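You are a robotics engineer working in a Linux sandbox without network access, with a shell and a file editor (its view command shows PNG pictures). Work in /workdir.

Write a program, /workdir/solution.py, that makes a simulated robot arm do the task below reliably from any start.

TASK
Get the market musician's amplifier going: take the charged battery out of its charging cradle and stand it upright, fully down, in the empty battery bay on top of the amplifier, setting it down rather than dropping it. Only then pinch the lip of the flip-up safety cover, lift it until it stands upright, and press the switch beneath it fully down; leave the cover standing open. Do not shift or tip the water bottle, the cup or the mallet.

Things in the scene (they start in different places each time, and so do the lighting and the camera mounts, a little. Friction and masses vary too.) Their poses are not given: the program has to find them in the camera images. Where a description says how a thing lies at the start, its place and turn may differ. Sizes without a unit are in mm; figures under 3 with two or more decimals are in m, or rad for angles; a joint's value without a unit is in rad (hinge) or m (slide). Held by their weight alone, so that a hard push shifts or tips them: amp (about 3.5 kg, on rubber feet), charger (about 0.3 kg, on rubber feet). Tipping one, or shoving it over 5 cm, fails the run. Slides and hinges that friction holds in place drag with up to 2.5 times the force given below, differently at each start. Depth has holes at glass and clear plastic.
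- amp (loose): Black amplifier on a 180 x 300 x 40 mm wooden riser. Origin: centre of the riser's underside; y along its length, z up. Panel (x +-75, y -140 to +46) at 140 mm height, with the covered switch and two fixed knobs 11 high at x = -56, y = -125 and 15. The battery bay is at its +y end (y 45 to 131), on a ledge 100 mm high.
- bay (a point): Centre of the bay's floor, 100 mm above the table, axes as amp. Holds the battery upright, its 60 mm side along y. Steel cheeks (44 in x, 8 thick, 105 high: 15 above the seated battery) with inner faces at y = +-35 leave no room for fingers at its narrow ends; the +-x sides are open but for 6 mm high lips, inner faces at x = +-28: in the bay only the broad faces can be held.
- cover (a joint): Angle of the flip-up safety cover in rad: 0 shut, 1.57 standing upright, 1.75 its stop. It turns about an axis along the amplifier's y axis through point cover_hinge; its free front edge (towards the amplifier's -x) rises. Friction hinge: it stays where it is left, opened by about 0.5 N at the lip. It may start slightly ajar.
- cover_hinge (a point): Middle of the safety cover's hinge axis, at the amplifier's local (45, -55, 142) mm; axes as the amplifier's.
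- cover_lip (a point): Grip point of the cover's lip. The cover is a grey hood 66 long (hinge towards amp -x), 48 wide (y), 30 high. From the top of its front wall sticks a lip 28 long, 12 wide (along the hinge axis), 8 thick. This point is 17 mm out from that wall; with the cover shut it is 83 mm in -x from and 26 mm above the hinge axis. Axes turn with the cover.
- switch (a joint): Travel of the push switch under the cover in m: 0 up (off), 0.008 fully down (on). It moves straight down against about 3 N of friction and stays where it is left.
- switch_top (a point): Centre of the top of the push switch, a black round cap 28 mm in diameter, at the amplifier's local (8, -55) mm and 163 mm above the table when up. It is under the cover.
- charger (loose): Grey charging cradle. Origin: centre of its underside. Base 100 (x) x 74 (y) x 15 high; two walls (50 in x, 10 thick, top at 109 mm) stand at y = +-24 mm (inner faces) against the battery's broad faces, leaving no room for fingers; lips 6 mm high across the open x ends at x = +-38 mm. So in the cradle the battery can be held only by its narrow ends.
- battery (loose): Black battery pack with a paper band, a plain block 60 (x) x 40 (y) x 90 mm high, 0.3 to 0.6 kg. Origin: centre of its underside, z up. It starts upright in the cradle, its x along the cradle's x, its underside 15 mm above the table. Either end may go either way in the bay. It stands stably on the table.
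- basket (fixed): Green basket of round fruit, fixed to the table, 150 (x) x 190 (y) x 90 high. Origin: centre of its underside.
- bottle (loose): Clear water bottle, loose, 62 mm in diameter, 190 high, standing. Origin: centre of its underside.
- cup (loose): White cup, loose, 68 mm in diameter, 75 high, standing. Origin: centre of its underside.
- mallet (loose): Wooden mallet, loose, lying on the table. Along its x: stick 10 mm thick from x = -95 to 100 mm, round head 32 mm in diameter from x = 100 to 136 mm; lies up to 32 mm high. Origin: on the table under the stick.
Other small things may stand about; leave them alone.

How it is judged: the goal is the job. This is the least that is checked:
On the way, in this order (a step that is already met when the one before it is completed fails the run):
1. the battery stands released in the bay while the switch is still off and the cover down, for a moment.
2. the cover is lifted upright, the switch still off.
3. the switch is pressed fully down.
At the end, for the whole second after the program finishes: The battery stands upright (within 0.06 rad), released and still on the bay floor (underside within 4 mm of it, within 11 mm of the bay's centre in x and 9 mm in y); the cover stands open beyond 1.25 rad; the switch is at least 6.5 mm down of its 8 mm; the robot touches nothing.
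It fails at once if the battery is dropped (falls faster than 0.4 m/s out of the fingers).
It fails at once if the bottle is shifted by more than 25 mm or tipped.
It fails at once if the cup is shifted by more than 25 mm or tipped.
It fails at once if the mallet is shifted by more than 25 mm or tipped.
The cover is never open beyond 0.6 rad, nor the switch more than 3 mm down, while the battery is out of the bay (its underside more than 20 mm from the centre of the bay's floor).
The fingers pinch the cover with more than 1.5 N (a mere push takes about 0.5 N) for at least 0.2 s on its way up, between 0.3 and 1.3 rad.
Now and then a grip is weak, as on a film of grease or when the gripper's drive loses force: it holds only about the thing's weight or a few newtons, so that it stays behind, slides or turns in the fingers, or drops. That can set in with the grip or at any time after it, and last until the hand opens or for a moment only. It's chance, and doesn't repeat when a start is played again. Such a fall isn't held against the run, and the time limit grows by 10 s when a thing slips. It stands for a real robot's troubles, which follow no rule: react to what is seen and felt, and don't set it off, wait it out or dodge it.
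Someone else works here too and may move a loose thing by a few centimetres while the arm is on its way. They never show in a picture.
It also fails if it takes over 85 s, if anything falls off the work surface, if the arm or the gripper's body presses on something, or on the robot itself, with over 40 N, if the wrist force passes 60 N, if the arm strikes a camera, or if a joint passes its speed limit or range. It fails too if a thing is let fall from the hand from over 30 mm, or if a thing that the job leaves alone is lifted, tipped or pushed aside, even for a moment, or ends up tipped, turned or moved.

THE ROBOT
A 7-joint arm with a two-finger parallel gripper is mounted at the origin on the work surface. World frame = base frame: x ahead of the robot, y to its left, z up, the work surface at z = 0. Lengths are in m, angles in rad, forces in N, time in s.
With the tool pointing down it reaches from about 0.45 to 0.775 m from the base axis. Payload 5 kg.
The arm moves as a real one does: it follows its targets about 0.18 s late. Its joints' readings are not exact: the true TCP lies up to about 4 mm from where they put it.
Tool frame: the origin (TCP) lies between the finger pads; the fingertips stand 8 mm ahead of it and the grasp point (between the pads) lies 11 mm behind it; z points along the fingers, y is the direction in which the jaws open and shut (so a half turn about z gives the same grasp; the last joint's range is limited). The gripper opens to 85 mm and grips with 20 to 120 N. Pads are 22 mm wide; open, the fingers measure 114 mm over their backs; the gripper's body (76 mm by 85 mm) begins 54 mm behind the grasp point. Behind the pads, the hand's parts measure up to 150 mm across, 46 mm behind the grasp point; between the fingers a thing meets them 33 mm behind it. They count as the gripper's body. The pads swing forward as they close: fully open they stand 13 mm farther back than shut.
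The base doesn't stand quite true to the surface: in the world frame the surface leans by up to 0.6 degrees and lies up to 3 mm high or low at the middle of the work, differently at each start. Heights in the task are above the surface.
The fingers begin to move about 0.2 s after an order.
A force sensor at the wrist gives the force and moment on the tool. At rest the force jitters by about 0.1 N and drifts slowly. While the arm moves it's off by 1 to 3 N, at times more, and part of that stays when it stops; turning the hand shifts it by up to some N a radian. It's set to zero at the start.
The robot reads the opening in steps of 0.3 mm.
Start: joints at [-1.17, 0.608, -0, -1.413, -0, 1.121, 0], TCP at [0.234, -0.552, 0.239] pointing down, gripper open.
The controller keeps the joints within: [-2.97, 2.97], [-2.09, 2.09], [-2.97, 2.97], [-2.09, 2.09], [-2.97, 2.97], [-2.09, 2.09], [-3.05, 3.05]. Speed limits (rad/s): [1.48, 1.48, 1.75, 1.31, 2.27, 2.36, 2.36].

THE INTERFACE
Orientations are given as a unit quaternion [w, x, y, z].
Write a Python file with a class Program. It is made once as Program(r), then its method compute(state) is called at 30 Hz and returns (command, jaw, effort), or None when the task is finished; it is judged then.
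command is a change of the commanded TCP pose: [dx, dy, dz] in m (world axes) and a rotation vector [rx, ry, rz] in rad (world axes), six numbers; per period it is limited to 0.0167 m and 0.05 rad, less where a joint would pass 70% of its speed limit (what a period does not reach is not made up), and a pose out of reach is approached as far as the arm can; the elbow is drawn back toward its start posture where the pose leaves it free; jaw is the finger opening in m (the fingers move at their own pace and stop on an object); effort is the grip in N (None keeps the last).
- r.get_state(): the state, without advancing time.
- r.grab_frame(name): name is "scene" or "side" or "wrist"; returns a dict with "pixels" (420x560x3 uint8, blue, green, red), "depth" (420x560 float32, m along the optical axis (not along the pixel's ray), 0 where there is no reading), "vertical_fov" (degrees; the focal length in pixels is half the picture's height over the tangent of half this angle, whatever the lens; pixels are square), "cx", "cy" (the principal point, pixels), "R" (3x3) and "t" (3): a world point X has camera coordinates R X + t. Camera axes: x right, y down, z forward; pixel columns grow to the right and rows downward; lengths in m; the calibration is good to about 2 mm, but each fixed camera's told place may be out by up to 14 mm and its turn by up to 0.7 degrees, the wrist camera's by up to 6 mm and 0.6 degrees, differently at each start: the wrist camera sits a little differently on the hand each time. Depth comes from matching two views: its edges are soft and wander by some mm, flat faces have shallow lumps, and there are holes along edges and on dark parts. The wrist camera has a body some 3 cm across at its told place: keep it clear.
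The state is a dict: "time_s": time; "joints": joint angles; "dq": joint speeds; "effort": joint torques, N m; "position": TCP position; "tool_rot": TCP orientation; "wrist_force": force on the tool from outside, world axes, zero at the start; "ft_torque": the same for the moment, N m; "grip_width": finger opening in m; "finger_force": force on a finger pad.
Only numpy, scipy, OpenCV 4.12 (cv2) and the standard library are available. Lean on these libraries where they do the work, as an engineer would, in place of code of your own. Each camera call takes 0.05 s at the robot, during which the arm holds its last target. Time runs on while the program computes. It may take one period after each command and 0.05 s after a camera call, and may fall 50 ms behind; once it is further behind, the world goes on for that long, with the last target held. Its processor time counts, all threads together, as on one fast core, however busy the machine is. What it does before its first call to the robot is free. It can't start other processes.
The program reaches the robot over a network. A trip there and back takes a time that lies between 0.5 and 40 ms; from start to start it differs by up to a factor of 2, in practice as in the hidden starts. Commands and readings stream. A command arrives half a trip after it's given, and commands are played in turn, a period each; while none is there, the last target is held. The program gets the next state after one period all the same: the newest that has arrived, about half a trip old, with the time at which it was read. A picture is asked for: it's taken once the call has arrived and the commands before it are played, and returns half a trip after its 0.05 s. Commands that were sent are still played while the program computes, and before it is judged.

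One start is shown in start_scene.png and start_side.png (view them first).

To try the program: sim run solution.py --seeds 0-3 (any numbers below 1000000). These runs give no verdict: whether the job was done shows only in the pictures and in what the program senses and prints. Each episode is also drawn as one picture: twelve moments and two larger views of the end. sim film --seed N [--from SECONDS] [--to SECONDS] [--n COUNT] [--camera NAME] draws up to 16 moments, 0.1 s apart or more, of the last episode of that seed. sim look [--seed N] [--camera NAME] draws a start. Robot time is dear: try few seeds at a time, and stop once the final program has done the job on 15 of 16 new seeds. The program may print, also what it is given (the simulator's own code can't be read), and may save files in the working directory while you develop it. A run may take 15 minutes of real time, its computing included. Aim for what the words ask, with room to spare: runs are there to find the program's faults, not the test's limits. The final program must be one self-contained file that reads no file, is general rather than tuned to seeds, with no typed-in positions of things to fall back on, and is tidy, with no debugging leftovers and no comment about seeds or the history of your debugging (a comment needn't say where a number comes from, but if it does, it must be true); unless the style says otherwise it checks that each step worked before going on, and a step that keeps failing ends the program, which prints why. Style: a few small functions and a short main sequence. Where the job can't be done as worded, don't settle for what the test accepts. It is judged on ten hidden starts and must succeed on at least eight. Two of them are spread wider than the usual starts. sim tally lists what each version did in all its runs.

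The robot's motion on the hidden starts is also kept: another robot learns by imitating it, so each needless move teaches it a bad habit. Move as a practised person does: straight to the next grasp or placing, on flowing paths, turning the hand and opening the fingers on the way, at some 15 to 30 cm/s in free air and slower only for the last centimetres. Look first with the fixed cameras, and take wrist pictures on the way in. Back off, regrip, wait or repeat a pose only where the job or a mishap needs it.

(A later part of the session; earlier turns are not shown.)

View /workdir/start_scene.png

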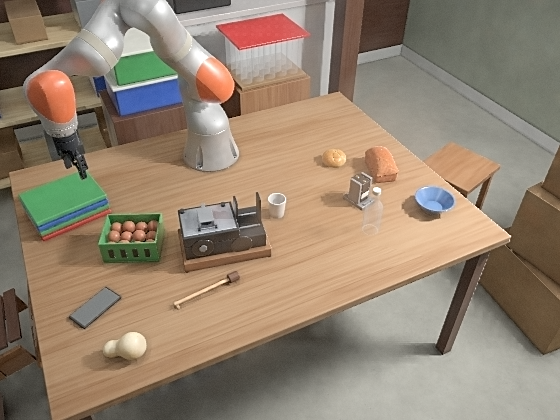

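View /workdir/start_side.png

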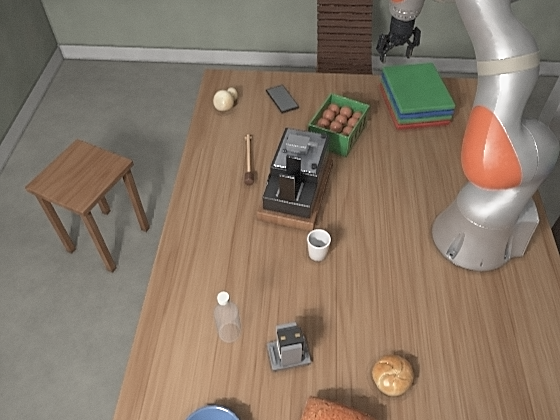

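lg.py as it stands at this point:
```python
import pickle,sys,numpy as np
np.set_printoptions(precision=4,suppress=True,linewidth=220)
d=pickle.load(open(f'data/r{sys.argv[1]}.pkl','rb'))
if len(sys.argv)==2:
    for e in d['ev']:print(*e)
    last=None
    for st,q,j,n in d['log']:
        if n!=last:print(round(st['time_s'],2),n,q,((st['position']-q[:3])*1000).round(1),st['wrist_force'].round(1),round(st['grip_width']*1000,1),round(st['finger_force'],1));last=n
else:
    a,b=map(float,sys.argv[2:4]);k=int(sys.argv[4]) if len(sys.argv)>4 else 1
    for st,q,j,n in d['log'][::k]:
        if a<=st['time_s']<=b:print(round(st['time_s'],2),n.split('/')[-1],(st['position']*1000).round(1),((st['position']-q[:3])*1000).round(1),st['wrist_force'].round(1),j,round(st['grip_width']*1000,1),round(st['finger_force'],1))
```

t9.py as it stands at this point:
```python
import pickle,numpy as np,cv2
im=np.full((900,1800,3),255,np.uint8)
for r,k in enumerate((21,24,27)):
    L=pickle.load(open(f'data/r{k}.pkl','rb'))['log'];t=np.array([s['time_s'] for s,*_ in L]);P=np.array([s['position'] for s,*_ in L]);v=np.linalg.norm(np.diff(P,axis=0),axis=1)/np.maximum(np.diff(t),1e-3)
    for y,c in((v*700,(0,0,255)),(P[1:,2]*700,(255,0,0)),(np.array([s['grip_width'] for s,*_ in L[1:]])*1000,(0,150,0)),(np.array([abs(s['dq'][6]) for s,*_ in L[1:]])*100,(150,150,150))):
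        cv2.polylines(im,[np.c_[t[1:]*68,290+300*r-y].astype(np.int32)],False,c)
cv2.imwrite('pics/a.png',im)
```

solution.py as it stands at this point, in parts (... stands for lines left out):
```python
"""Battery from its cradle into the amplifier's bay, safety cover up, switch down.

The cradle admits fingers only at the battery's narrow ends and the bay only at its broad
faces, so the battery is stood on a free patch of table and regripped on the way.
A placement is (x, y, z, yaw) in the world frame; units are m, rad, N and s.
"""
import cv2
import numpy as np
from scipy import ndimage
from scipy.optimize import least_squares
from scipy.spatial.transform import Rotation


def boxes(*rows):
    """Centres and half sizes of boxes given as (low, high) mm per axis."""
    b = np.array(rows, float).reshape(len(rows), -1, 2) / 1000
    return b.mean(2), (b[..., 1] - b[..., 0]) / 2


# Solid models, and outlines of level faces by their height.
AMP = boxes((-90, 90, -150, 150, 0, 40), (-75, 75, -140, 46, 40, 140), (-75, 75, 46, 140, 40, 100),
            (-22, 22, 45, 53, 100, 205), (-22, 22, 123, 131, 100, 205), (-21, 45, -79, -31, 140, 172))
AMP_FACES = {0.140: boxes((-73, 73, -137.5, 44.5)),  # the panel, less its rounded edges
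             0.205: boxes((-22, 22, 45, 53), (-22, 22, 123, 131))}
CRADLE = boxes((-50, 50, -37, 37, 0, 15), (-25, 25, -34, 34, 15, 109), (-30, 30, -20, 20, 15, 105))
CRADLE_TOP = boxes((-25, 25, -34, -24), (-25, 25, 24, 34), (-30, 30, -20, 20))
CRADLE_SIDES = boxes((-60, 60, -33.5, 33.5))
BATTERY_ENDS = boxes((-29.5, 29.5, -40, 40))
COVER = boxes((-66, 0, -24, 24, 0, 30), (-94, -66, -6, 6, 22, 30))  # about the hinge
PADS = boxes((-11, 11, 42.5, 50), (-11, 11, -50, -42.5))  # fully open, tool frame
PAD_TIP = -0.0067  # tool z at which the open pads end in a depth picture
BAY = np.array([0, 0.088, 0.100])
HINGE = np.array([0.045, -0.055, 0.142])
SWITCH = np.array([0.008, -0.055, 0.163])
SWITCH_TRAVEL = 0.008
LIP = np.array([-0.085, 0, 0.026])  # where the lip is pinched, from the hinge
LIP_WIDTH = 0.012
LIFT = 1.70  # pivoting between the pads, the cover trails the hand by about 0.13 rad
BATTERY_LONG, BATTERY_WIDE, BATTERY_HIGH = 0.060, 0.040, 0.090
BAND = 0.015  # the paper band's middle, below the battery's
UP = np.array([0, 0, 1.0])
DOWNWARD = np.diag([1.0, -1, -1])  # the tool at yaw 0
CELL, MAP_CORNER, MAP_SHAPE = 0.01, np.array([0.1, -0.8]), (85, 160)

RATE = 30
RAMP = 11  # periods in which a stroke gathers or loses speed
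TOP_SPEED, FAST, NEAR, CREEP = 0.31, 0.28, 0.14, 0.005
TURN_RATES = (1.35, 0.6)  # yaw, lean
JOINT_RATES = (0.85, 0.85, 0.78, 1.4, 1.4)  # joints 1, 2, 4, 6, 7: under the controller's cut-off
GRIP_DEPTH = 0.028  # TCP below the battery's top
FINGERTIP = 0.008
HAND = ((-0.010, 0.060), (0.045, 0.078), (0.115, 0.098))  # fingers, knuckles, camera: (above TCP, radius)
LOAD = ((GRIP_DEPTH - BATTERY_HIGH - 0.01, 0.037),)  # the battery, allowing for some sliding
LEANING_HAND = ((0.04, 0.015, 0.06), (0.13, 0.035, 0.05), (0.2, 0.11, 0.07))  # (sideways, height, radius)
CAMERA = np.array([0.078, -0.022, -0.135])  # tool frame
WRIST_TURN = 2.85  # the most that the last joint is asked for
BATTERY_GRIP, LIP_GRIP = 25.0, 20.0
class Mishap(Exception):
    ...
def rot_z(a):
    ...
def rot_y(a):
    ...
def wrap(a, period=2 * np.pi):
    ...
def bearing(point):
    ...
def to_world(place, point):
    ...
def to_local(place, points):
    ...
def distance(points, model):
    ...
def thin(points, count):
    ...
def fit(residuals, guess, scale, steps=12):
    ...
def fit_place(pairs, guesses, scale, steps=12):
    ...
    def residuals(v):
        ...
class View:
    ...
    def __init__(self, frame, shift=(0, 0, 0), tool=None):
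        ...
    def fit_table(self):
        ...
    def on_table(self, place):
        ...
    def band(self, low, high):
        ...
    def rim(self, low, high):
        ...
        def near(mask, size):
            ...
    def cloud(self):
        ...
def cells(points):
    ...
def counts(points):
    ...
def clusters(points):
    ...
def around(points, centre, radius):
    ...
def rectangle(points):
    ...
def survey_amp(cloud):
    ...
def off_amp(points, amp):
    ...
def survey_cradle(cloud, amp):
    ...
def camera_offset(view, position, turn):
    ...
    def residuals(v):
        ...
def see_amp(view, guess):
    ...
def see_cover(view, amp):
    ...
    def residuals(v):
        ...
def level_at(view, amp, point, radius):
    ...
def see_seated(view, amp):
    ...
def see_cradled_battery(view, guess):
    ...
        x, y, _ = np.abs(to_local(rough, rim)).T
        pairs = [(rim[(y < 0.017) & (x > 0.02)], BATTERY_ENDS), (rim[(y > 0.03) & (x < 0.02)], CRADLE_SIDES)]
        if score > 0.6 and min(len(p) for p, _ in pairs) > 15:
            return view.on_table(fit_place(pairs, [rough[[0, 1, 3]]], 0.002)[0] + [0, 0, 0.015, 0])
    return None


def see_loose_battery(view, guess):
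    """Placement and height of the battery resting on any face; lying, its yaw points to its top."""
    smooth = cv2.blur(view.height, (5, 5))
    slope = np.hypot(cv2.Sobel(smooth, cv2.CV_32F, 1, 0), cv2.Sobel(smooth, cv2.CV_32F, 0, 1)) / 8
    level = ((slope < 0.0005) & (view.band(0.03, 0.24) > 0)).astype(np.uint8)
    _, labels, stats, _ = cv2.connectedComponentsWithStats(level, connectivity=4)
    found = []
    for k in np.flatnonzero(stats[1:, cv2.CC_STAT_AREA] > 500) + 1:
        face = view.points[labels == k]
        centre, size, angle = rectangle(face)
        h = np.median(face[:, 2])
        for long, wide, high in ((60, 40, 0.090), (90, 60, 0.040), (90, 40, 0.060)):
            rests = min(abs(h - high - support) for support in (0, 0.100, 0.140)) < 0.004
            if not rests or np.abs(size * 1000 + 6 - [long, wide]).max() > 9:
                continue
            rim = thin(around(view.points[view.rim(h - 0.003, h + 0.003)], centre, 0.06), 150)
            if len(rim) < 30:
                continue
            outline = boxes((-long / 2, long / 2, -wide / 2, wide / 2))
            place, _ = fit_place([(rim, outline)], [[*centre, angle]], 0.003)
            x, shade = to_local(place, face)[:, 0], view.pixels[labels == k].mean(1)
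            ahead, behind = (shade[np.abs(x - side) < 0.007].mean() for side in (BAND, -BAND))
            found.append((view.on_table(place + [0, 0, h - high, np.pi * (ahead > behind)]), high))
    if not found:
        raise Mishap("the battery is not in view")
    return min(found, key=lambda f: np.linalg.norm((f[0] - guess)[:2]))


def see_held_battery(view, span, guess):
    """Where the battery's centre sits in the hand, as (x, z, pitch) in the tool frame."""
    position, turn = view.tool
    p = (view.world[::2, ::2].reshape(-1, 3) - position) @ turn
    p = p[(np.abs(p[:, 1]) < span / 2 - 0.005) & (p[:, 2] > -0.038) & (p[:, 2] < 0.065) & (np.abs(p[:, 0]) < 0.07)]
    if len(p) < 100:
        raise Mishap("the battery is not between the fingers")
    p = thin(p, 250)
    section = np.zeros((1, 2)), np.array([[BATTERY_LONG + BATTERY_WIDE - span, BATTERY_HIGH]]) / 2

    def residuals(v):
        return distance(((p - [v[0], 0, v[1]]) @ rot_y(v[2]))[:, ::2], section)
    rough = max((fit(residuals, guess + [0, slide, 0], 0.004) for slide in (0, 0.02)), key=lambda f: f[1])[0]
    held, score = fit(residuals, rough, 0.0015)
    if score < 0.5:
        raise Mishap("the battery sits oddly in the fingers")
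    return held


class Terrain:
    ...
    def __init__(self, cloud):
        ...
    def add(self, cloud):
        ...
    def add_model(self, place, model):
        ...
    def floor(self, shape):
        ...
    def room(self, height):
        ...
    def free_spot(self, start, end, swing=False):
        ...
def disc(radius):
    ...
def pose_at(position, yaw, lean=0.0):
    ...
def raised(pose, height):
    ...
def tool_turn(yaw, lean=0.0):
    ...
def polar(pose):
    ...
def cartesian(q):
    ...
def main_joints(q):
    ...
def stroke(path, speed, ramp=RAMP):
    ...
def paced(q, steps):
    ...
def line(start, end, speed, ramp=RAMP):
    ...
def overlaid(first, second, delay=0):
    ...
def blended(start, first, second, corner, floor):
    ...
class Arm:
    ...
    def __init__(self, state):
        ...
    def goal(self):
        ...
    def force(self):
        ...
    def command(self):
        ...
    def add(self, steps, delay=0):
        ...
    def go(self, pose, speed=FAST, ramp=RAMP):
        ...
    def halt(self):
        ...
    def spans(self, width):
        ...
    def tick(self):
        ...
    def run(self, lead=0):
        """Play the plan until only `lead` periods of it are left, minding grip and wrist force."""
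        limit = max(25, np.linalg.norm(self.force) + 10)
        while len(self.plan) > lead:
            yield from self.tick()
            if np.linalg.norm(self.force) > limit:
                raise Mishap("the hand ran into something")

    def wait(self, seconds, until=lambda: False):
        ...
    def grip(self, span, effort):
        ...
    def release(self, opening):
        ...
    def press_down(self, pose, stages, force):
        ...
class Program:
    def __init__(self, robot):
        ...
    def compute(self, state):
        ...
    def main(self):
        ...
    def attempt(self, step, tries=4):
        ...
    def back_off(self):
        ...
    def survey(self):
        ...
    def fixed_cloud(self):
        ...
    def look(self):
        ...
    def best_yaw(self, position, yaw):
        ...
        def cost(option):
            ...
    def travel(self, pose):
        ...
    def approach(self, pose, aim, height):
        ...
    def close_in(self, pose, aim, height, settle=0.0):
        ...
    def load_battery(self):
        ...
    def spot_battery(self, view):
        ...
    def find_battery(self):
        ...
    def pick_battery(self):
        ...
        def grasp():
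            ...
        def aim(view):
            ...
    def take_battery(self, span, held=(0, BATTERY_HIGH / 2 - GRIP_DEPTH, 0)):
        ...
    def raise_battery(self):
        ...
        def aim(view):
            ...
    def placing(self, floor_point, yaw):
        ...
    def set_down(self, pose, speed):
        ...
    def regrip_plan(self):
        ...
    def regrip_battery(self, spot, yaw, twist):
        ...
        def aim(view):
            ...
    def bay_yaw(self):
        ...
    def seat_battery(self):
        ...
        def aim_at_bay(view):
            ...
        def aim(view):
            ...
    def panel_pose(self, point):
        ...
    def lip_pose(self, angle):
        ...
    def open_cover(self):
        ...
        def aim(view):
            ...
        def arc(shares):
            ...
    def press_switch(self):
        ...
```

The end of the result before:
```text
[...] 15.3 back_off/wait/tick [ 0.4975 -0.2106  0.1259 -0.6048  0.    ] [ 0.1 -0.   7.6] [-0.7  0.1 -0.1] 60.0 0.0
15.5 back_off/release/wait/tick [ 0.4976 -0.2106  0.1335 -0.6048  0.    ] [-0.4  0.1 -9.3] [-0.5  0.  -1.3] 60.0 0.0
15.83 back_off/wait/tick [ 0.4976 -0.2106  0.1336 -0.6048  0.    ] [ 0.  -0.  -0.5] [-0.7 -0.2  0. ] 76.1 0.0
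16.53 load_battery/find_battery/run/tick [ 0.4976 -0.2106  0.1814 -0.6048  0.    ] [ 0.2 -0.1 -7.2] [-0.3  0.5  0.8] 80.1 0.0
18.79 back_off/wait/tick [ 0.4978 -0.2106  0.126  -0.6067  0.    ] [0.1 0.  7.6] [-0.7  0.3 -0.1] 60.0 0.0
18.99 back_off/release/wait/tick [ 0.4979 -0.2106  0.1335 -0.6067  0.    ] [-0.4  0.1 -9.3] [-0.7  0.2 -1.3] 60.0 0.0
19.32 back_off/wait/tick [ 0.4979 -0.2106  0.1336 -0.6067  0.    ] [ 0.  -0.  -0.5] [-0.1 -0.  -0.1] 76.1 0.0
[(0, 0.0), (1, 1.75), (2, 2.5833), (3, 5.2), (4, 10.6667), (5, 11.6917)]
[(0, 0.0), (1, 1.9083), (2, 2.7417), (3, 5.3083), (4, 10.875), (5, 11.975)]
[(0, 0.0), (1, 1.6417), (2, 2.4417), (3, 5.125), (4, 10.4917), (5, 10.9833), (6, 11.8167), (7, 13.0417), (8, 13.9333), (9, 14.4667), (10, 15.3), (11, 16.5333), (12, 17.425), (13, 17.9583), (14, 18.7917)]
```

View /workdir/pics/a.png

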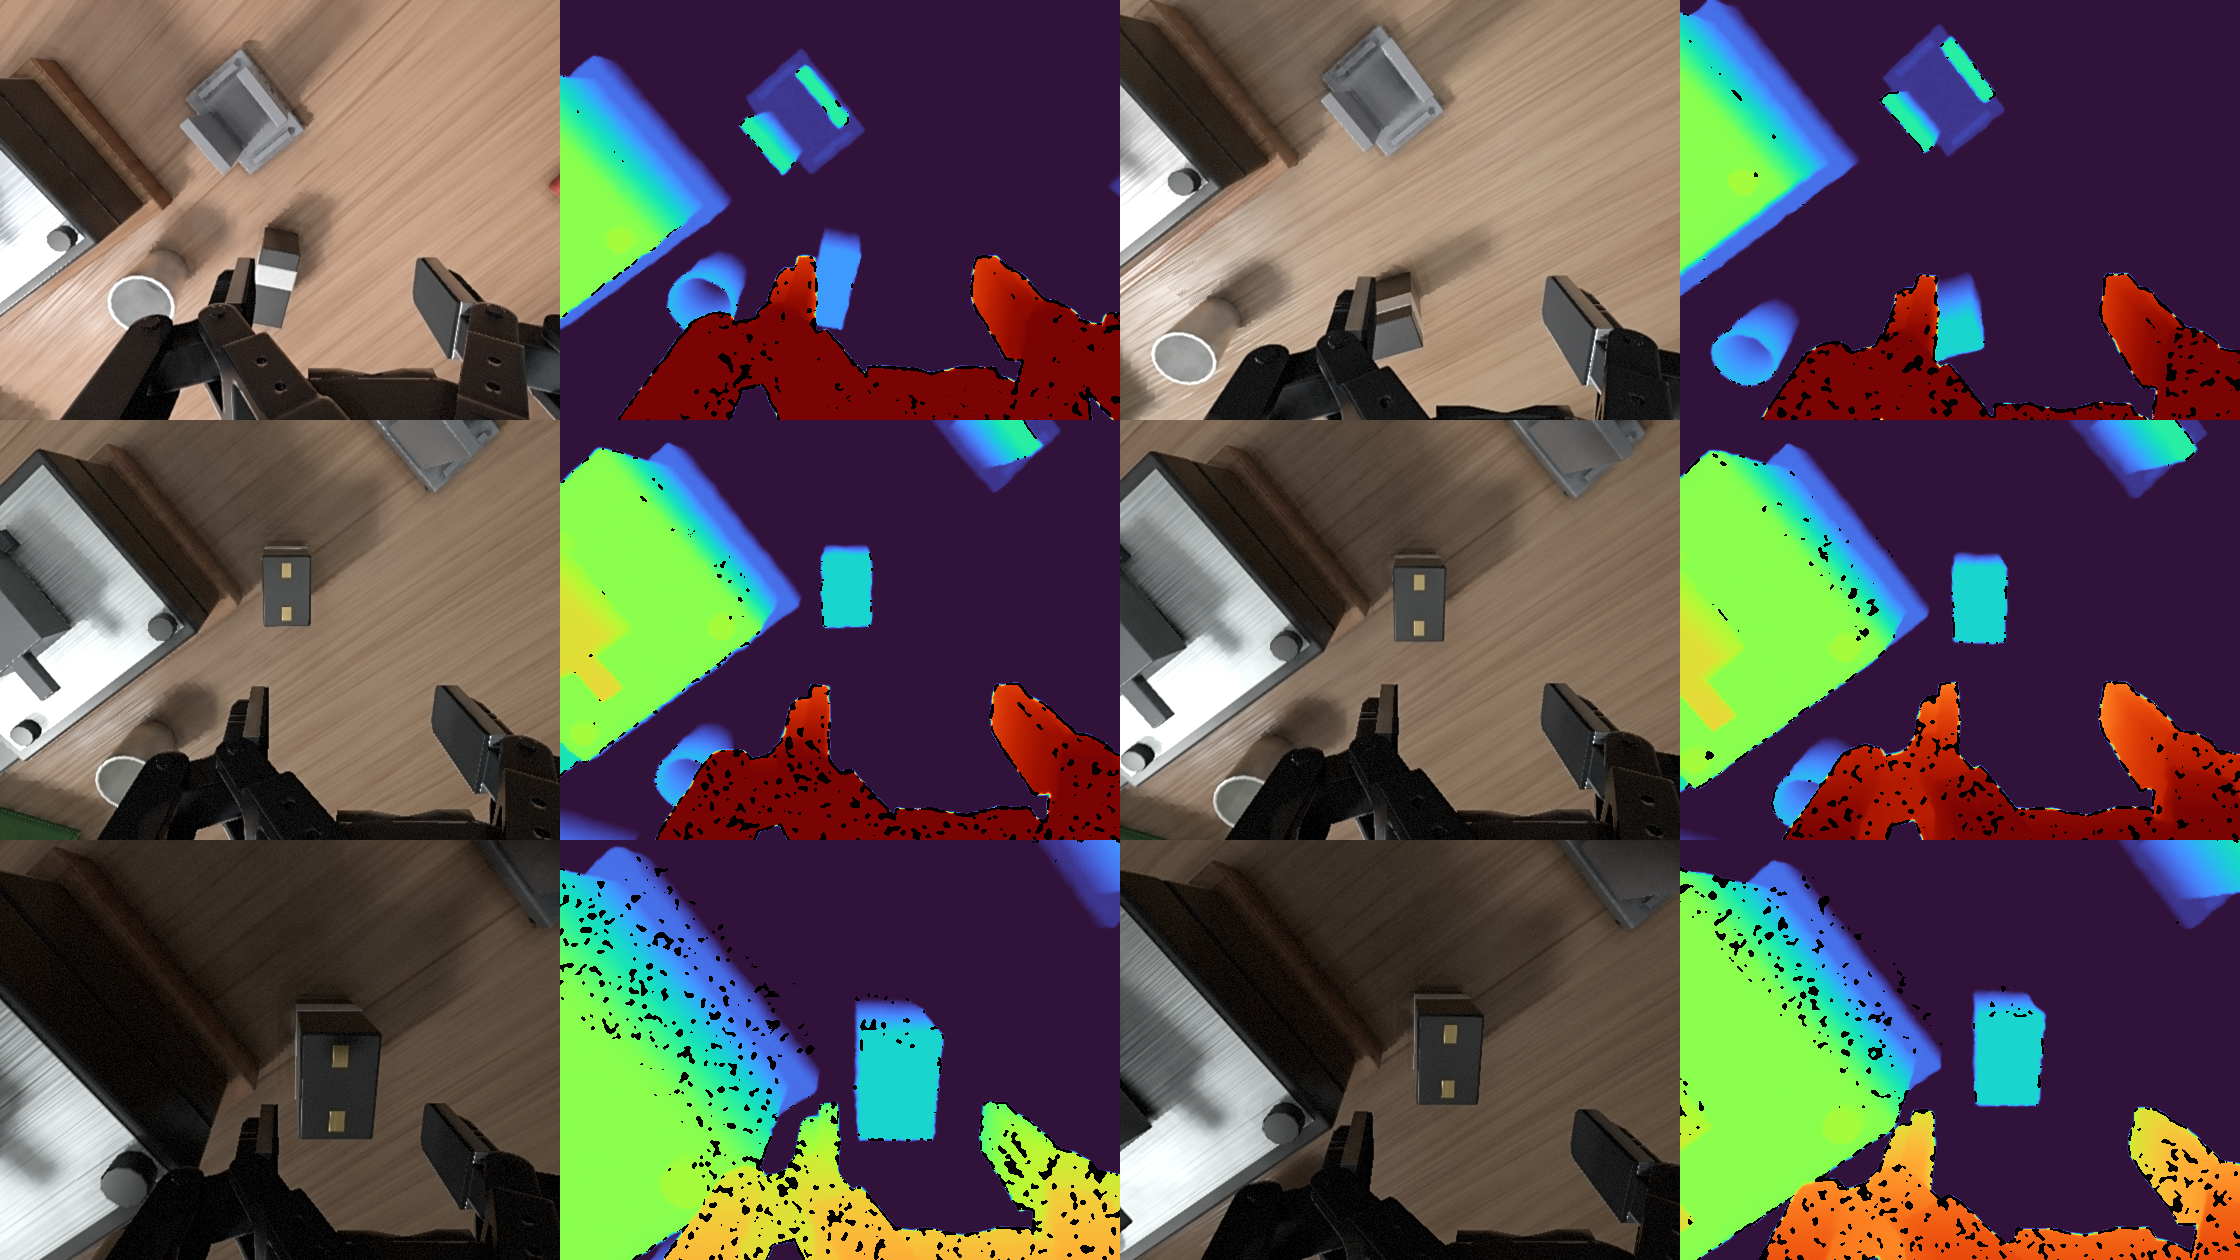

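```bash
cd /workdir; python3 - <<'E'
s=open('solution.py').read()
i=s.index("def see_loose_battery");j=s.index("def see_held_battery")
s=s[:i]+'''def level_faces(view, height):
    """Pixel masks of the broad faces at a height."""
    mask = cv2.morphologyEx(view.band(height - 0.004, height + 0.004), cv2.MORPH_CLOSE, np.ones((5, 5), np.uint8))
    mask = cv2.morphologyEx(mask, cv2.MORPH_OPEN, np.ones((11, 11), np.uint8))
    _, labels, stats, _ = cv2.connectedComponentsWithStats(mask)
    return [(labels == k) & np.isfinite(view.height) for k in np.flatnonzero(stats[1:, cv2.CC_STAT_AREA] > 600) + 1]


def see_loose_battery(view, guess):
    """Placement and height of the battery on the table or the panel; lying, its yaw points to its top."""
    found = []
    for (long, wide, high), support in product(BATTERY_STANCES, (0, 0.140)):
        for mask in level_faces(view, support + high):
            face = view.points[mask]
            centre, size, angle = rectangle(face)
            if np.abs(size - [long, wide]).max() > 0.008:
                continue
            place = np.array([*centre, np.median(face[:, 2]) - high, angle])
            x, shade = to_local(place, face)[:, 0], view.pixels[mask].mean(1)
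            ahead, behind = (shade[np.abs(x - side) < 0.007].mean() for side in (BAND, -BAND))
            found.append((view.on_table(place + [0, 0, 0, np.pi * (ahead > behind)]), high))
    if not found:
        raise Mishap("the battery is not in view")
    return min(found, key=lambda f: np.linalg.norm((f[0] - guess)[:2]))


'''+s[j:]
s=s.replace("import cv2\n","from itertools import product\n\nimport cv2\n",1)
s=s.replace("BAND = 0.015","BATTERY_STANCES = ((0.060, 0.040, 0.090), (0.090, 0.060, 0.040), (0.090, 0.040, 0.060))  # upper face, height\nBAND = 0.015")
s=s.replace("limit = max(25,","limit = max(32,")
s=s.replace('''# Solid models, and outlines of level faces by their height.''','''# Shapes and points in each thing's own frame: solid models, and outlines of level faces.''')
open('solution.py','w').write(s)
E
cat > t10.py <<'E'
from solution import *
import pickle,time
np.set_printoptions(precision=4,suppress=True,linewidth=200)
for k in (19,20,28,29,30,21,24):
    d=pickle.load(open(f'data/r{k}.pkl','rb'))
    for i,(n,t,f) in enumerate([p for p in d['pics'] if p[0]=='wrist']):
        T=f['R'].T@d['mount'][0];v=View(f,T@d['offset']);t0=time.process_time()
        try: print(k,i,t,*see_loose_battery(v,np.zeros(4)),round(time.process_time()-t0,3))
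        except Mishap: pass
E
python3 t10.py
```

```text
19 3 9.15 [ 0.4331  0.2964 -0.0024  5.4032] 0.09 0.019
19 4 10.55 [ 0.4327  0.2978 -0.0025  2.2496] 0.09 0.019
19 5 11.25 [ 0.4304  0.3012 -0.0028  5.3972] 0.09 0.021
20 3 6.2667 [ 0.5566 -0.1716  0.0039  2.0435] 0.06 0.017
20 4 7.3667 [ 0.5574 -0.1694  0.005   2.0334] 0.06 0.019
20 5 8.1667 [ 0.5564 -0.1686  0.005   2.0335] 0.06 0.016
28 4 10.6667 [ 0.3236 -0.1921 -0.0033  2.2033] 0.06 0.009
28 5 11.6917 [ 0.3263 -0.1924 -0.0028  2.1757] 0.06 0.013
29 5 11.975 [ 0.3319 -0.1489 -0.0026  4.4857] 0.09 0.013
30 4 10.4917 [ 0.4978 -0.21    0.0056  5.69  ] 0.09 0.012
30 5 10.9833 [ 0.4973 -0.21    0.0055  5.6765] 0.09 0.014
30 6 11.8167 [ 0.496  -0.2091  0.0055  5.6722] 0.09 0.015
30 7 13.0417 [ 0.4972 -0.2106  0.0056  2.5514] 0.09 0.015
30 8 13.9333 [ 0.4973 -0.2108  0.0055  2.567 ] 0.09 0.014
30 9 14.4667 [ 0.4973 -0.2106  0.0054  2.5644] 0.09 0.015
30 10 15.3 [ 0.4959 -0.2098  0.0056  5.692 ] 0.09 0.018
30 12 17.425 [ 0.498  -0.2104  0.0055  2.5598] 0.09 0.014
30 13 17.9583 [ 0.4976 -0.2107  0.0054  5.6841] 0.09 0.011
30 14 18.7917 [ 0.4969 -0.2106  0.0056  5.6865] 0.09 0.018
```

```bash
cd /workdir; python3 - <<'E'
s=open('solution.py').read()
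a="    return [(labels == k) & np.isfinite(view.height) for k in np.flatnonzero(stats[1:, cv2.CC_STAT_AREA] > 600) + 1]\n"
assert a in s
s=s.replace(a,'''    faces = [labels == k for k in np.flatnonzero(stats[1:, cv2.CC_STAT_AREA] > 600) + 1]
    return [face & (np.abs(view.height - np.nanmedian(view.height[face])) < 0.0025) for face in faces]
''')
open('solution.py','w').write(s)
E
python3 t10.py; cat solution.py devtail.py inj.py > devi.py; sim run devi.py --seeds 105,103
```

```text
19 3 9.15 [ 0.4349  0.2987 -0.0024  5.4032] 0.09 0.016
19 4 10.55 [ 0.4332  0.2977 -0.0024  2.2569] 0.09 0.014
19 5 11.25 [ 0.433   0.2983 -0.0028  5.4038] 0.09 0.02
20 3 6.2667 [ 0.557  -0.1718  0.0039  2.0327] 0.06 0.015
20 4 7.3667 [ 0.5578 -0.1699  0.005   2.025 ] 0.06 0.019
20 5 8.1667 [ 0.5579 -0.1696  0.005   2.0331] 0.06 0.017
28 4 10.6667 [ 0.3244 -0.1933 -0.0033  2.2036] 0.06 0.012
28 5 11.6917 [ 0.3265 -0.1927 -0.0028  2.1745] 0.06 0.011
29 5 11.975 [ 0.3319 -0.1489 -0.0026  4.5034] 0.09 0.013
30 4 10.4917 [ 0.498  -0.2098  0.0056  5.6889] 0.09 0.009
30 5 10.9833 [ 0.4972 -0.21    0.0055  5.6706] 0.09 0.012
30 6 11.8167 [ 0.4976 -0.21    0.0055  5.6693] 0.09 0.018
30 7 13.0417 [ 0.4975 -0.2102  0.0056  2.545 ] 0.09 0.014
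30 8 13.9333 [ 0.4975 -0.2109  0.0055  2.5662] 0.09 0.011
30 9 14.4667 [ 0.4975 -0.2107  0.0054  2.5458] 0.09 0.011
30 10 15.3 [ 0.4974 -0.2099  0.0056  5.6722] 0.09 0.022
30 11 16.5333 [ 0.4975 -0.21    0.0056  2.5373] 0.09 0.019
30 12 17.425 [ 0.498  -0.2104  0.0055  2.5602] 0.09 0.012
30 13 17.9583 [ 0.4977 -0.2106  0.0054  2.5469] 0.09 0.014
30 14 18.7917 [ 0.4973 -0.2103  0.0056  5.6898] 0.09 0.019
seed 105: ran (29.34 s, 0.1 s of it while the program computed)
  peaks (forces smoothed over 0.04 s; joint_speed as a share of its limit): {'wrist_N': 20.15, 'joint_speed': 0.59}; upsets: ['amp was moved 29 mm at 12.7 s']
  printed:
    load_battery: the grip was lost
    The battery is in the bay, the cover open and the switch down.
    log 31
seed 103: ran (47.46 s, 0.12 s of it while the program computed)
  peaks (forces smoothed over 0.04 s; joint_speed as a share of its limit): {'wrist_N': 15.34, 'joint_speed': 0.56}; upsets: ['amp was moved 18 mm at 2.5 s']
  printed:
    load_battery: the grip was lost
    load_battery: the grip was lost
    The battery is in the bay, the cover open and the switch down.
    log 32
seed 103 drawn, picture: /workdir/pics/film_50_103.png
seed 105 drawn, picture: /workdir/pics/film_50_105.png
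2 run
```

```bash
cd /workdir; python3 lg.py 32 | grep -E "loose|back_off|raise|held" | cut -c1-170; awk 'length>120' solution.py | wc -l; wc -l solution.py; sim run solution.py --seeds 200-207
```

```text
11.1 see_held_battery [ 0.0002  0.0205 -0.0017] 0.012
16.5333 see_loose_battery (array([0.6922, 0.0746, 0.0013, 5.8716]), 0.06) 0.013
17.3 see_loose_battery (array([0.6921, 0.0739, 0.001 , 5.8489]), 0.06) 0.01
18.125 see_loose_battery (array([0.6919, 0.0737, 0.0009, 5.8486]), 0.06) 0.016
28.05 see_held_battery [-0.0133  0.0182 -0.786 ] 0.008
33.3167 see_held_battery [0.0013 0.0177 0.0048] 0.011
33.8417 see_held_battery [0.0012 0.0177 0.0022] 0.008
6.38 back_off/wait/tick [0.4604 0.2203 0.1574 1.7844 0.    ] [  0.   -0.  -44.8] [-0.5  0.2 -1.7] 56.0 0.0
6.52 back_off/release/wait/tick [0.4604 0.2203 0.1574 1.7844 0.    ] [  0.6   0.2 -16.1] [-0.4  0.7  2.4] 35.7 0.0
7.22 back_off/wait/tick [0.4604 0.2203 0.1575 1.7844 0.    ] [-0.   0.  -0.1] [-1.   0.3 -0.2] 73.3 0.0
15.43 back_off/wait/tick [ 0.6102  0.1126  0.2542 -0.598   0.    ] [ -1.6  26.5 -42.1] [-0.8  1.   1.4] 42.2 0.0
15.57 back_off/release/wait/tick [ 0.6086  0.1391  0.2542 -0.598   0.    ] [  1.7 -18.6 -14.4] [-0.6 -4.2  2.1] 47.5 0.0
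16.1 back_off/wait/tick [ 0.6086  0.1391  0.2543 -0.598   0.    ] [ 0.  -0.2 -0.1] [-0.1  0.3 -0.1] 63.1 0.0
16.53 load_battery/raise_battery/pick_battery/approach/run/tick [ 0.6087  0.1391  0.2642 -0.5978  0.    ] [-0.1  0.1 -3.4] [0.1 0.1 0.2] 67.6 0.0
17.3 load_battery/raise_battery/pick_battery/close_in/run/tick [ 0.6912  0.0756  0.1606 -0.4141  0.    ] [-22.8  20.4  40.4] [0.4 0.1 0.2] 60.0 0.0
18.12 load_battery/raise_battery/pick_battery/run/tick [ 0.6921  0.0739  0.0833 -0.4342  0.    ] [ 0.1  0.2 15.8] [-0.6  0.5 -1.2] 60.0 0.0
18.89 load_battery/raise_battery/pick_battery [ 0.6919  0.0737  0.0329 -0.4346  0.    ] [-0.1 -0.   7.4] [-0.1  0.4 -0.8] 60.0 0.0
18.93 load_battery/raise_battery/pick_battery/take_battery/grip/wait/tick [ 0.6919  0.0737  0.0329 -0.4346  0.    ] [-0.1 -0.   5.4] [-0.6  0.6 -1.1] 60.0 0.0
19.25 load_battery/raise_battery/approach/run/tick [ 0.6919  0.0737  0.033  -0.4346  0.    ] [0.  0.  0.1] [-3.4 -3.7 24.2] 39.6 26.5
20.75 load_battery/raise_battery/set_down/press_down/wait/tick [ 0.7149  0.1844  0.0771 -1.3129  0.    ] [ -2.7 -21.3  42.4] [ 0.8  1.  -5.3] 39.6 25.9
22.58 load_battery/raise_battery/release/wait/tick [ 0.7149  0.1849  0.0339 -1.3176  0.    ] [0. 0. 0.] [-1.2 -1.2  2. ] 39.6 26.6
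23.08 load_battery/raise_battery/run/tick [ 0.7149  0.1849  0.0339 -1.3176 -0.0002] [ 0.  0. -0.] [-0.1  0.  -0.1] 79.8 0.0
24.75 load_battery/raise_battery/take_battery/grip/wait/tick [ 0.7205  0.1637  0.0333 -1.3176 -0.7854] [-0.3  1.1 -0.4] [-0.  -0.2 -0.8] 84.9 0.0
25.28 load_battery/raise_battery/regrip_battery/approach/run/tick [ 0.7205  0.1637  0.0334 -1.3176 -0.7852] [-0.  -0.  -0.1] [ 5.4 -1.1 10.8] 39.9 26.4
28.05 load_battery/raise_battery/regrip_battery/set_down/press_down/wait/tick [ 0.7151  0.1848  0.1019 -1.3176  0.7679] [ 0.3 -2.  -1.2] [-0.2 -0.3 -5. ] 39.9 27.2
29.15 load_battery/raise_battery/regrip_battery/release/wait/tick [ 0.714   0.1883  0.0694 -1.3176  0.786 ] [ 0. -0.  0.] [-1.9  0.   2. ] 39.9 27.8
29.65 load_battery/raise_battery/regrip_battery/run/tick [ 0.714   0.1883  0.0694 -1.3176  0.7843] [0. 0. 0.] [-0.1  0.2  0.3] 80.1 0.0
31.18 load_battery/raise_battery/regrip_battery/take_battery/grip/wait/tick [ 0.715   0.185   0.064  -1.3176  0.    ] [-0.2 -0.3 -0.3] [ 0.2 -0.7 -0.1] 84.9 0.0
0
906 solution.py
seed 200: ran (27.48 s, 0.12 s of it while the program computed)
  peaks (forces smoothed over 0.04 s; joint_speed as a share of its limit): {'wrist_N': 17.7, 'joint_speed': 0.58}
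  printed:
    The battery is in the bay, the cover open and the switch down.
seed 201: ran (26.83 s, 0.12 s of it while the program computed)
  peaks (forces smoothed over 0.04 s; joint_speed as a share of its limit): {'wrist_N': 16.24, 'joint_speed': 0.56}
  printed:
    The battery is in the bay, the cover open and the switch down.
seed 202: ran (25.12 s, 0.12 s of it while the program computed)
  peaks (forces smoothed over 0.04 s; joint_speed as a share of its limit): {'wrist_N': 20.19, 'joint_speed': 0.57}
  printed:
    The battery is in the bay, the cover open and the switch down.
seed 203: ran (30.35 s, 0.08 s of it while the program computed)
  peaks (forces smoothed over 0.04 s; joint_speed as a share of its limit): {'wrist_N': 21.08, 'joint_speed': 0.6}; upsets: ['amp was moved 23 mm at 14.6 s']
  printed:
    load_battery: the battery caught on something above its place
    The battery is in the bay, the cover open and the switch down.
seed 204: ran (26.56 s, 0.1 s of it while the program computed)
  peaks (forces smoothed over 0.04 s; joint_speed as a share of its limit): {'wrist_N': 16.23, 'joint_speed': 0.6}
  printed:
    The battery is in the bay, the cover open and the switch down.
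seed 205: ran (27.63 s, 0.1 s of it while the program computed)
  peaks (forces smoothed over 0.04 s; joint_speed as a share of its limit): {'wrist_N': 17.57, 'joint_speed': 0.56}; upsets: ['amp was moved 21 mm at 14.2 s']
  printed:
    The battery is in the bay, the cover open and the switch down.
seed 206: ran (28.62 s, 0.12 s of it while the program computed)
  peaks (forces smoothed over 0.04 s; joint_speed as a share of its limit): {'wrist_N': 18.73, 'joint_speed': 0.57}
  printed:
    load_battery: the grip was lost
    The battery is in the bay, the cover open and the switch down.
seed 207: ran (24.72 s, 0.1 s of it while the program computed)
  peaks (forces smoothed over 0.04 s; joint_speed as a share of its limit): {'wrist_N': 17.26, 'joint_speed': 0.56}; upsets: ['amp was moved 16 mm at 5.6 s']
  printed:
    The battery is in the bay, the cover open and the switch down.
seed 200 drawn, picture: /workdir/pics/film_58_200.png
seed 201 drawn, picture: /workdir/pics/film_58_201.png
seed 202 drawn, picture: /workdir/pics/film_58_202.png
seed 203 drawn, picture: /workdir/pics/film_58_203.png
seed 204 drawn, picture: /workdir/pics/film_58_204.png
seed 205 drawn, picture: /workdir/pics/film_58_205.png
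seed 206 drawn, picture: /workdir/pics/film_58_206.png
seed 207 drawn, picture: /workdir/pics/film_58_207.png
8 run
```

```bash
cd /workdir; md5sum solution.py; sim run solution.py --seeds 208-215; sim tally | tail -8
```

```text
0326fa52faba3d5ed4ffb6dd71939940  solution.py
seed 208: ran (24.28 s, 0.12 s of it while the program computed)
  peaks (forces smoothed over 0.04 s; joint_speed as a share of its limit): {'wrist_N': 17.05, 'joint_speed': 0.56}
  printed:
    The battery is in the bay, the cover open and the switch down.
seed 209: ran (29.37 s, 0.1 s of it while the program computed)
  peaks (forces smoothed over 0.04 s; joint_speed as a share of its limit): {'wrist_N': 20.84, 'joint_speed': 0.59}
  printed:
    load_battery: the battery is not in view
    load_battery: the grip was lost
    The battery is in the bay, the cover open and the switch down.
seed 210: ran (25.62 s, 0.12 s of it while the program computed)
  peaks (forces smoothed over 0.04 s; joint_speed as a share of its limit): {'wrist_N': 16.35, 'joint_speed': 0.6}; upsets: ['amp was moved 23 mm at 12.1 s']
  printed:
    The battery is in the bay, the cover open and the switch down.
seed 211: ran (26.72 s, 0.1 s of it while the program computed)
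  peaks (forces smoothed over 0.04 s; joint_speed as a share of its limit): {'wrist_N': 17.49, 'joint_speed': 0.6}
  printed:
    The battery is in the bay, the cover open and the switch down.
seed 212: ran (24.85 s, 0.09 s of it while the program computed)
  peaks (forces smoothed over 0.04 s; joint_speed as a share of its limit): {'wrist_N': 18.13, 'joint_speed': 0.59}
  printed:
    The battery is in the bay, the cover open and the switch down.
seed 213: ran (27.46 s, 0.1 s of it while the program computed)
  peaks (forces smoothed over 0.04 s; joint_speed as a share of its limit): {'wrist_N': 16.44, 'joint_speed': 0.56}
  printed:
    The battery is in the bay, the cover open and the switch down.
seed 214: ran (24.32 s, 0.12 s of it while the program computed)
  peaks (forces smoothed over 0.04 s; joint_speed as a share of its limit): {'wrist_N': 17.54, 'joint_speed': 0.56}
  printed:
    The battery is in the bay, the cover open and the switch down.
seed 215: ran (26.7 s, 0.08 s of it while the program computed)
  peaks (forces smoothed over 0.04 s; joint_speed as a share of its limit): {'wrist_N': 18.66, 'joint_speed': 0.59}
  printed:
    The battery is in the bay, the cover open and the switch down.
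seed 208 drawn, picture: /workdir/pics/film_66_208.png
seed 209 drawn, picture: /workdir/pics/film_66_209.png
seed 210 drawn, picture: /workdir/pics/film_66_210.png
seed 211 drawn, picture: /workdir/pics/film_66_211.png
seed 212 drawn, picture: /workdir/pics/film_66_212.png
seed 213 drawn, picture: /workdir/pics/film_66_213.png
seed 214 drawn, picture: /workdir/pics/film_66_214.png
seed 215 drawn, picture: /workdir/pics/film_66_215.png
8 run
version 7, dev.py: 8 runs, on seeds 2,4,8-13; peak wrist force 23 N, highest fall 0 mm, largest shift of a thing to be left alone 21 mm
version 8, dev.py: 4 runs, on seeds 2,8-9,13; peak wrist force 26 N, highest fall 0 mm, largest shift of a thing to be left alone 0 mm
version 9, devi.py: 1 runs, on seeds 0; peak wrist force 63 N, highest fall 62 mm, largest shift of a thing to be left alone 0 mm
version 10, devi.py: 2 runs, on seeds 0,11; peak wrist force 43 N, highest fall 77 mm, largest shift of a thing to be left alone 0 mm
version 11, dev.py: 8 runs, on seeds 100-107; peak wrist force 20 N, highest fall 0 mm, largest shift of a thing to be left alone 0 mm
version 12, devi.py: 3 runs, on seeds 101-102,105; peak wrist force 24 N, highest fall 96 mm, largest shift of a thing to be left alone 5 mm
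version 13, devi.py: 2 runs, on seeds 103,105; peak wrist force 20 N, highest fall 108 mm, largest shift of a thing to be left alone 0 mm
version 14, solution.py as it stands: 16 runs, on seeds 200-215; peak wrist force 21 N, highest fall 0 mm, largest shift of a thing to be left alone 0 mm
```

```bash
cd /workdir; python3 - <<'E'
import cv2,numpy as np,glob
ims=[]
for s in range(200,216):
    im=cv2.imread(glob.glob(f'pics/film_*_{s}.png')[0])[675:]
    im=cv2.resize(im,None,fx=.55,fy=.55,interpolation=cv2.INTER_AREA);cv2.putText(im,str(s),(5,40),0,.8,(0,255,255),2);ims.append(im)
ims+=[ims[0]*0]*2
cv2.imwrite('pics/ends.png',np.vstack([np.hstack(ims[i:i+3]) for i in range(0,18,3)]))
E
sim film --seed 209 --from 1.2 --to 9 --n 16 --camera wrist; grep -nE "print\(|seed|open\(|pickle" solution.py
```

View /workdir/pics/ends.png

```text
picture: /workdir/pics/part_2_209.png
595:            print("Giving up:", why)
604:        print("The battery is in the bay, the cover open and the switch down.")
612:                print(f"{step.__name__}: {why}")
```

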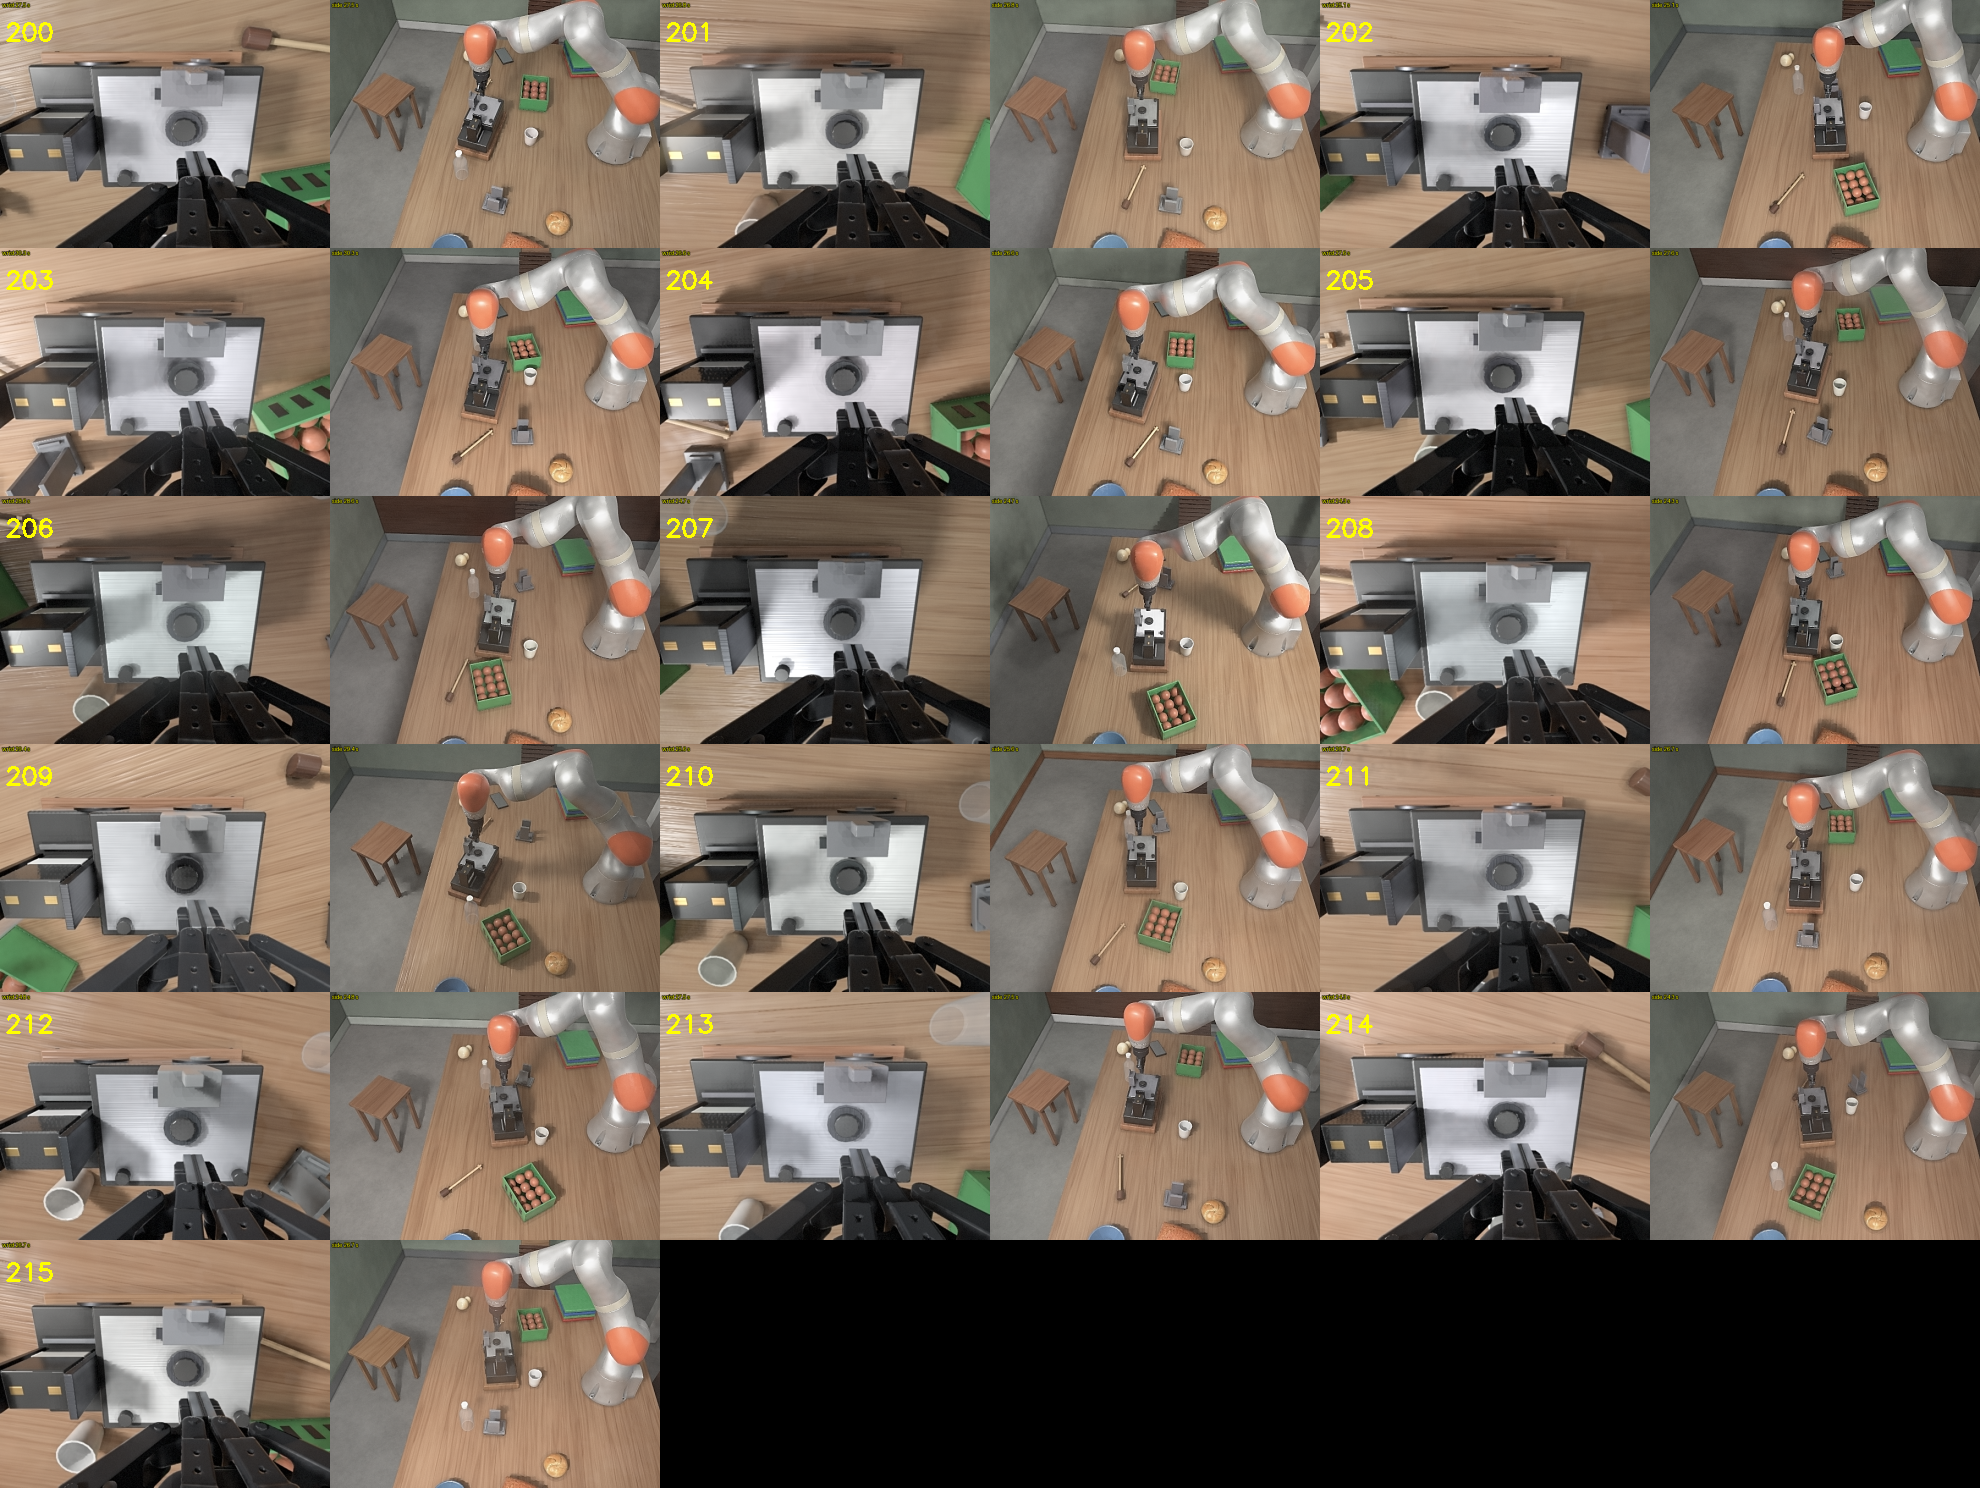

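View /workdir/pics/part_2_209.png

```bash
cd /workdir; sim tally | head -7; md5sum solution.py
```

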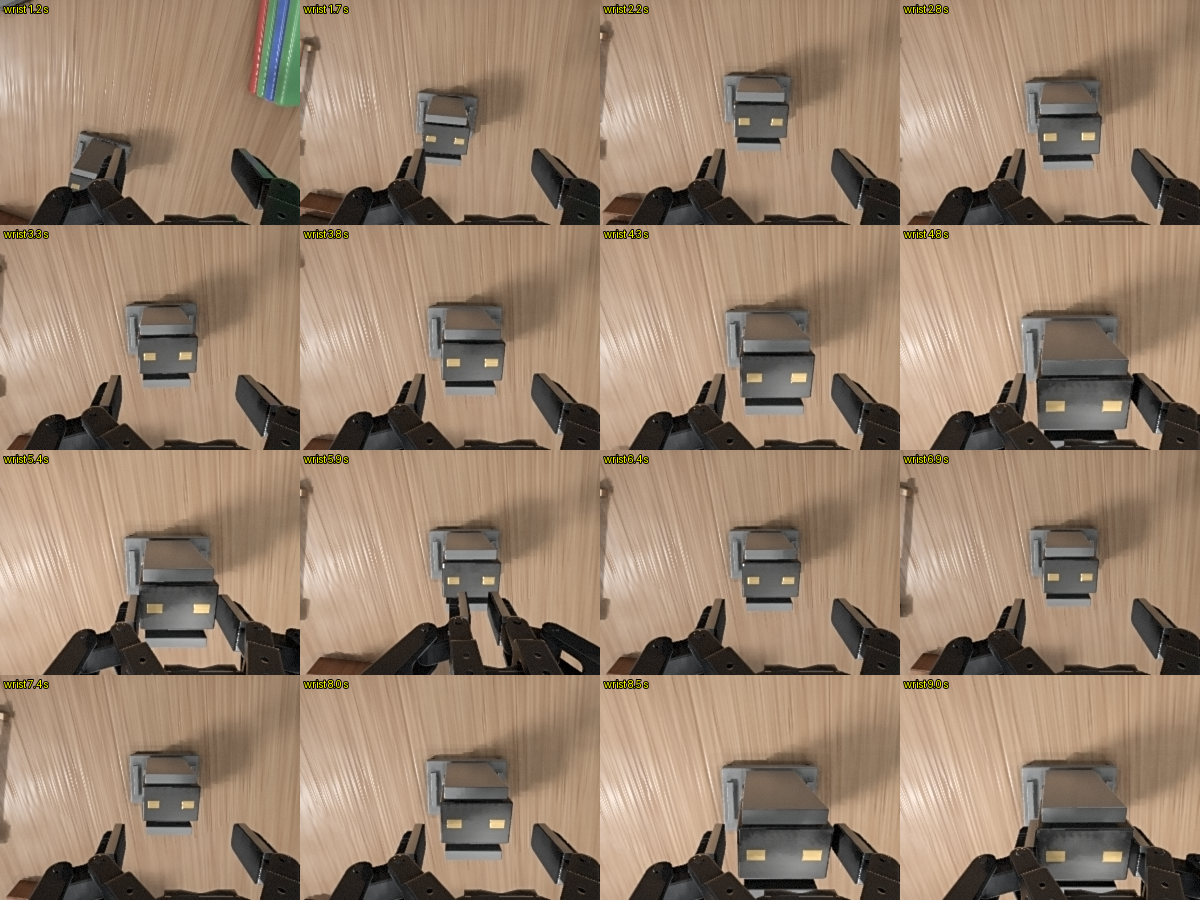

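```text
versions 1-2: 13 runs
version 3, ex.py: 1 runs, on seeds 0; peak wrist force 1 N, highest fall 0 mm, largest shift of a thing to be left alone 0 mm
version 4, dev.py: 1 runs, on seeds 0; peak wrist force 22 N, highest fall 0 mm, largest shift of a thing to be left alone 0 mm
version 5, dev.py: 1 runs, on seeds 1; peak wrist force 36 N, highest fall 0 mm, largest shift of a thing to be left alone 0 mm
version 6, dev.py: 6 runs, on seeds 2-7; peak wrist force 61 N, highest fall 0 mm, largest shift of a thing to be left alone 0 mm
version 7, dev.py: 8 runs, on seeds 2,4,8-13; peak wrist force 23 N, highest fall 0 mm, largest shift of a thing to be left alone 21 mm
version 8, dev.py: 4 runs, on seeds 2,8-9,13; peak wrist force 26 N, highest fall 0 mm, largest shift of a thing to be left alone 0 mm
0326fa52faba3d5ed4ffb6dd71939940  solution.py
```

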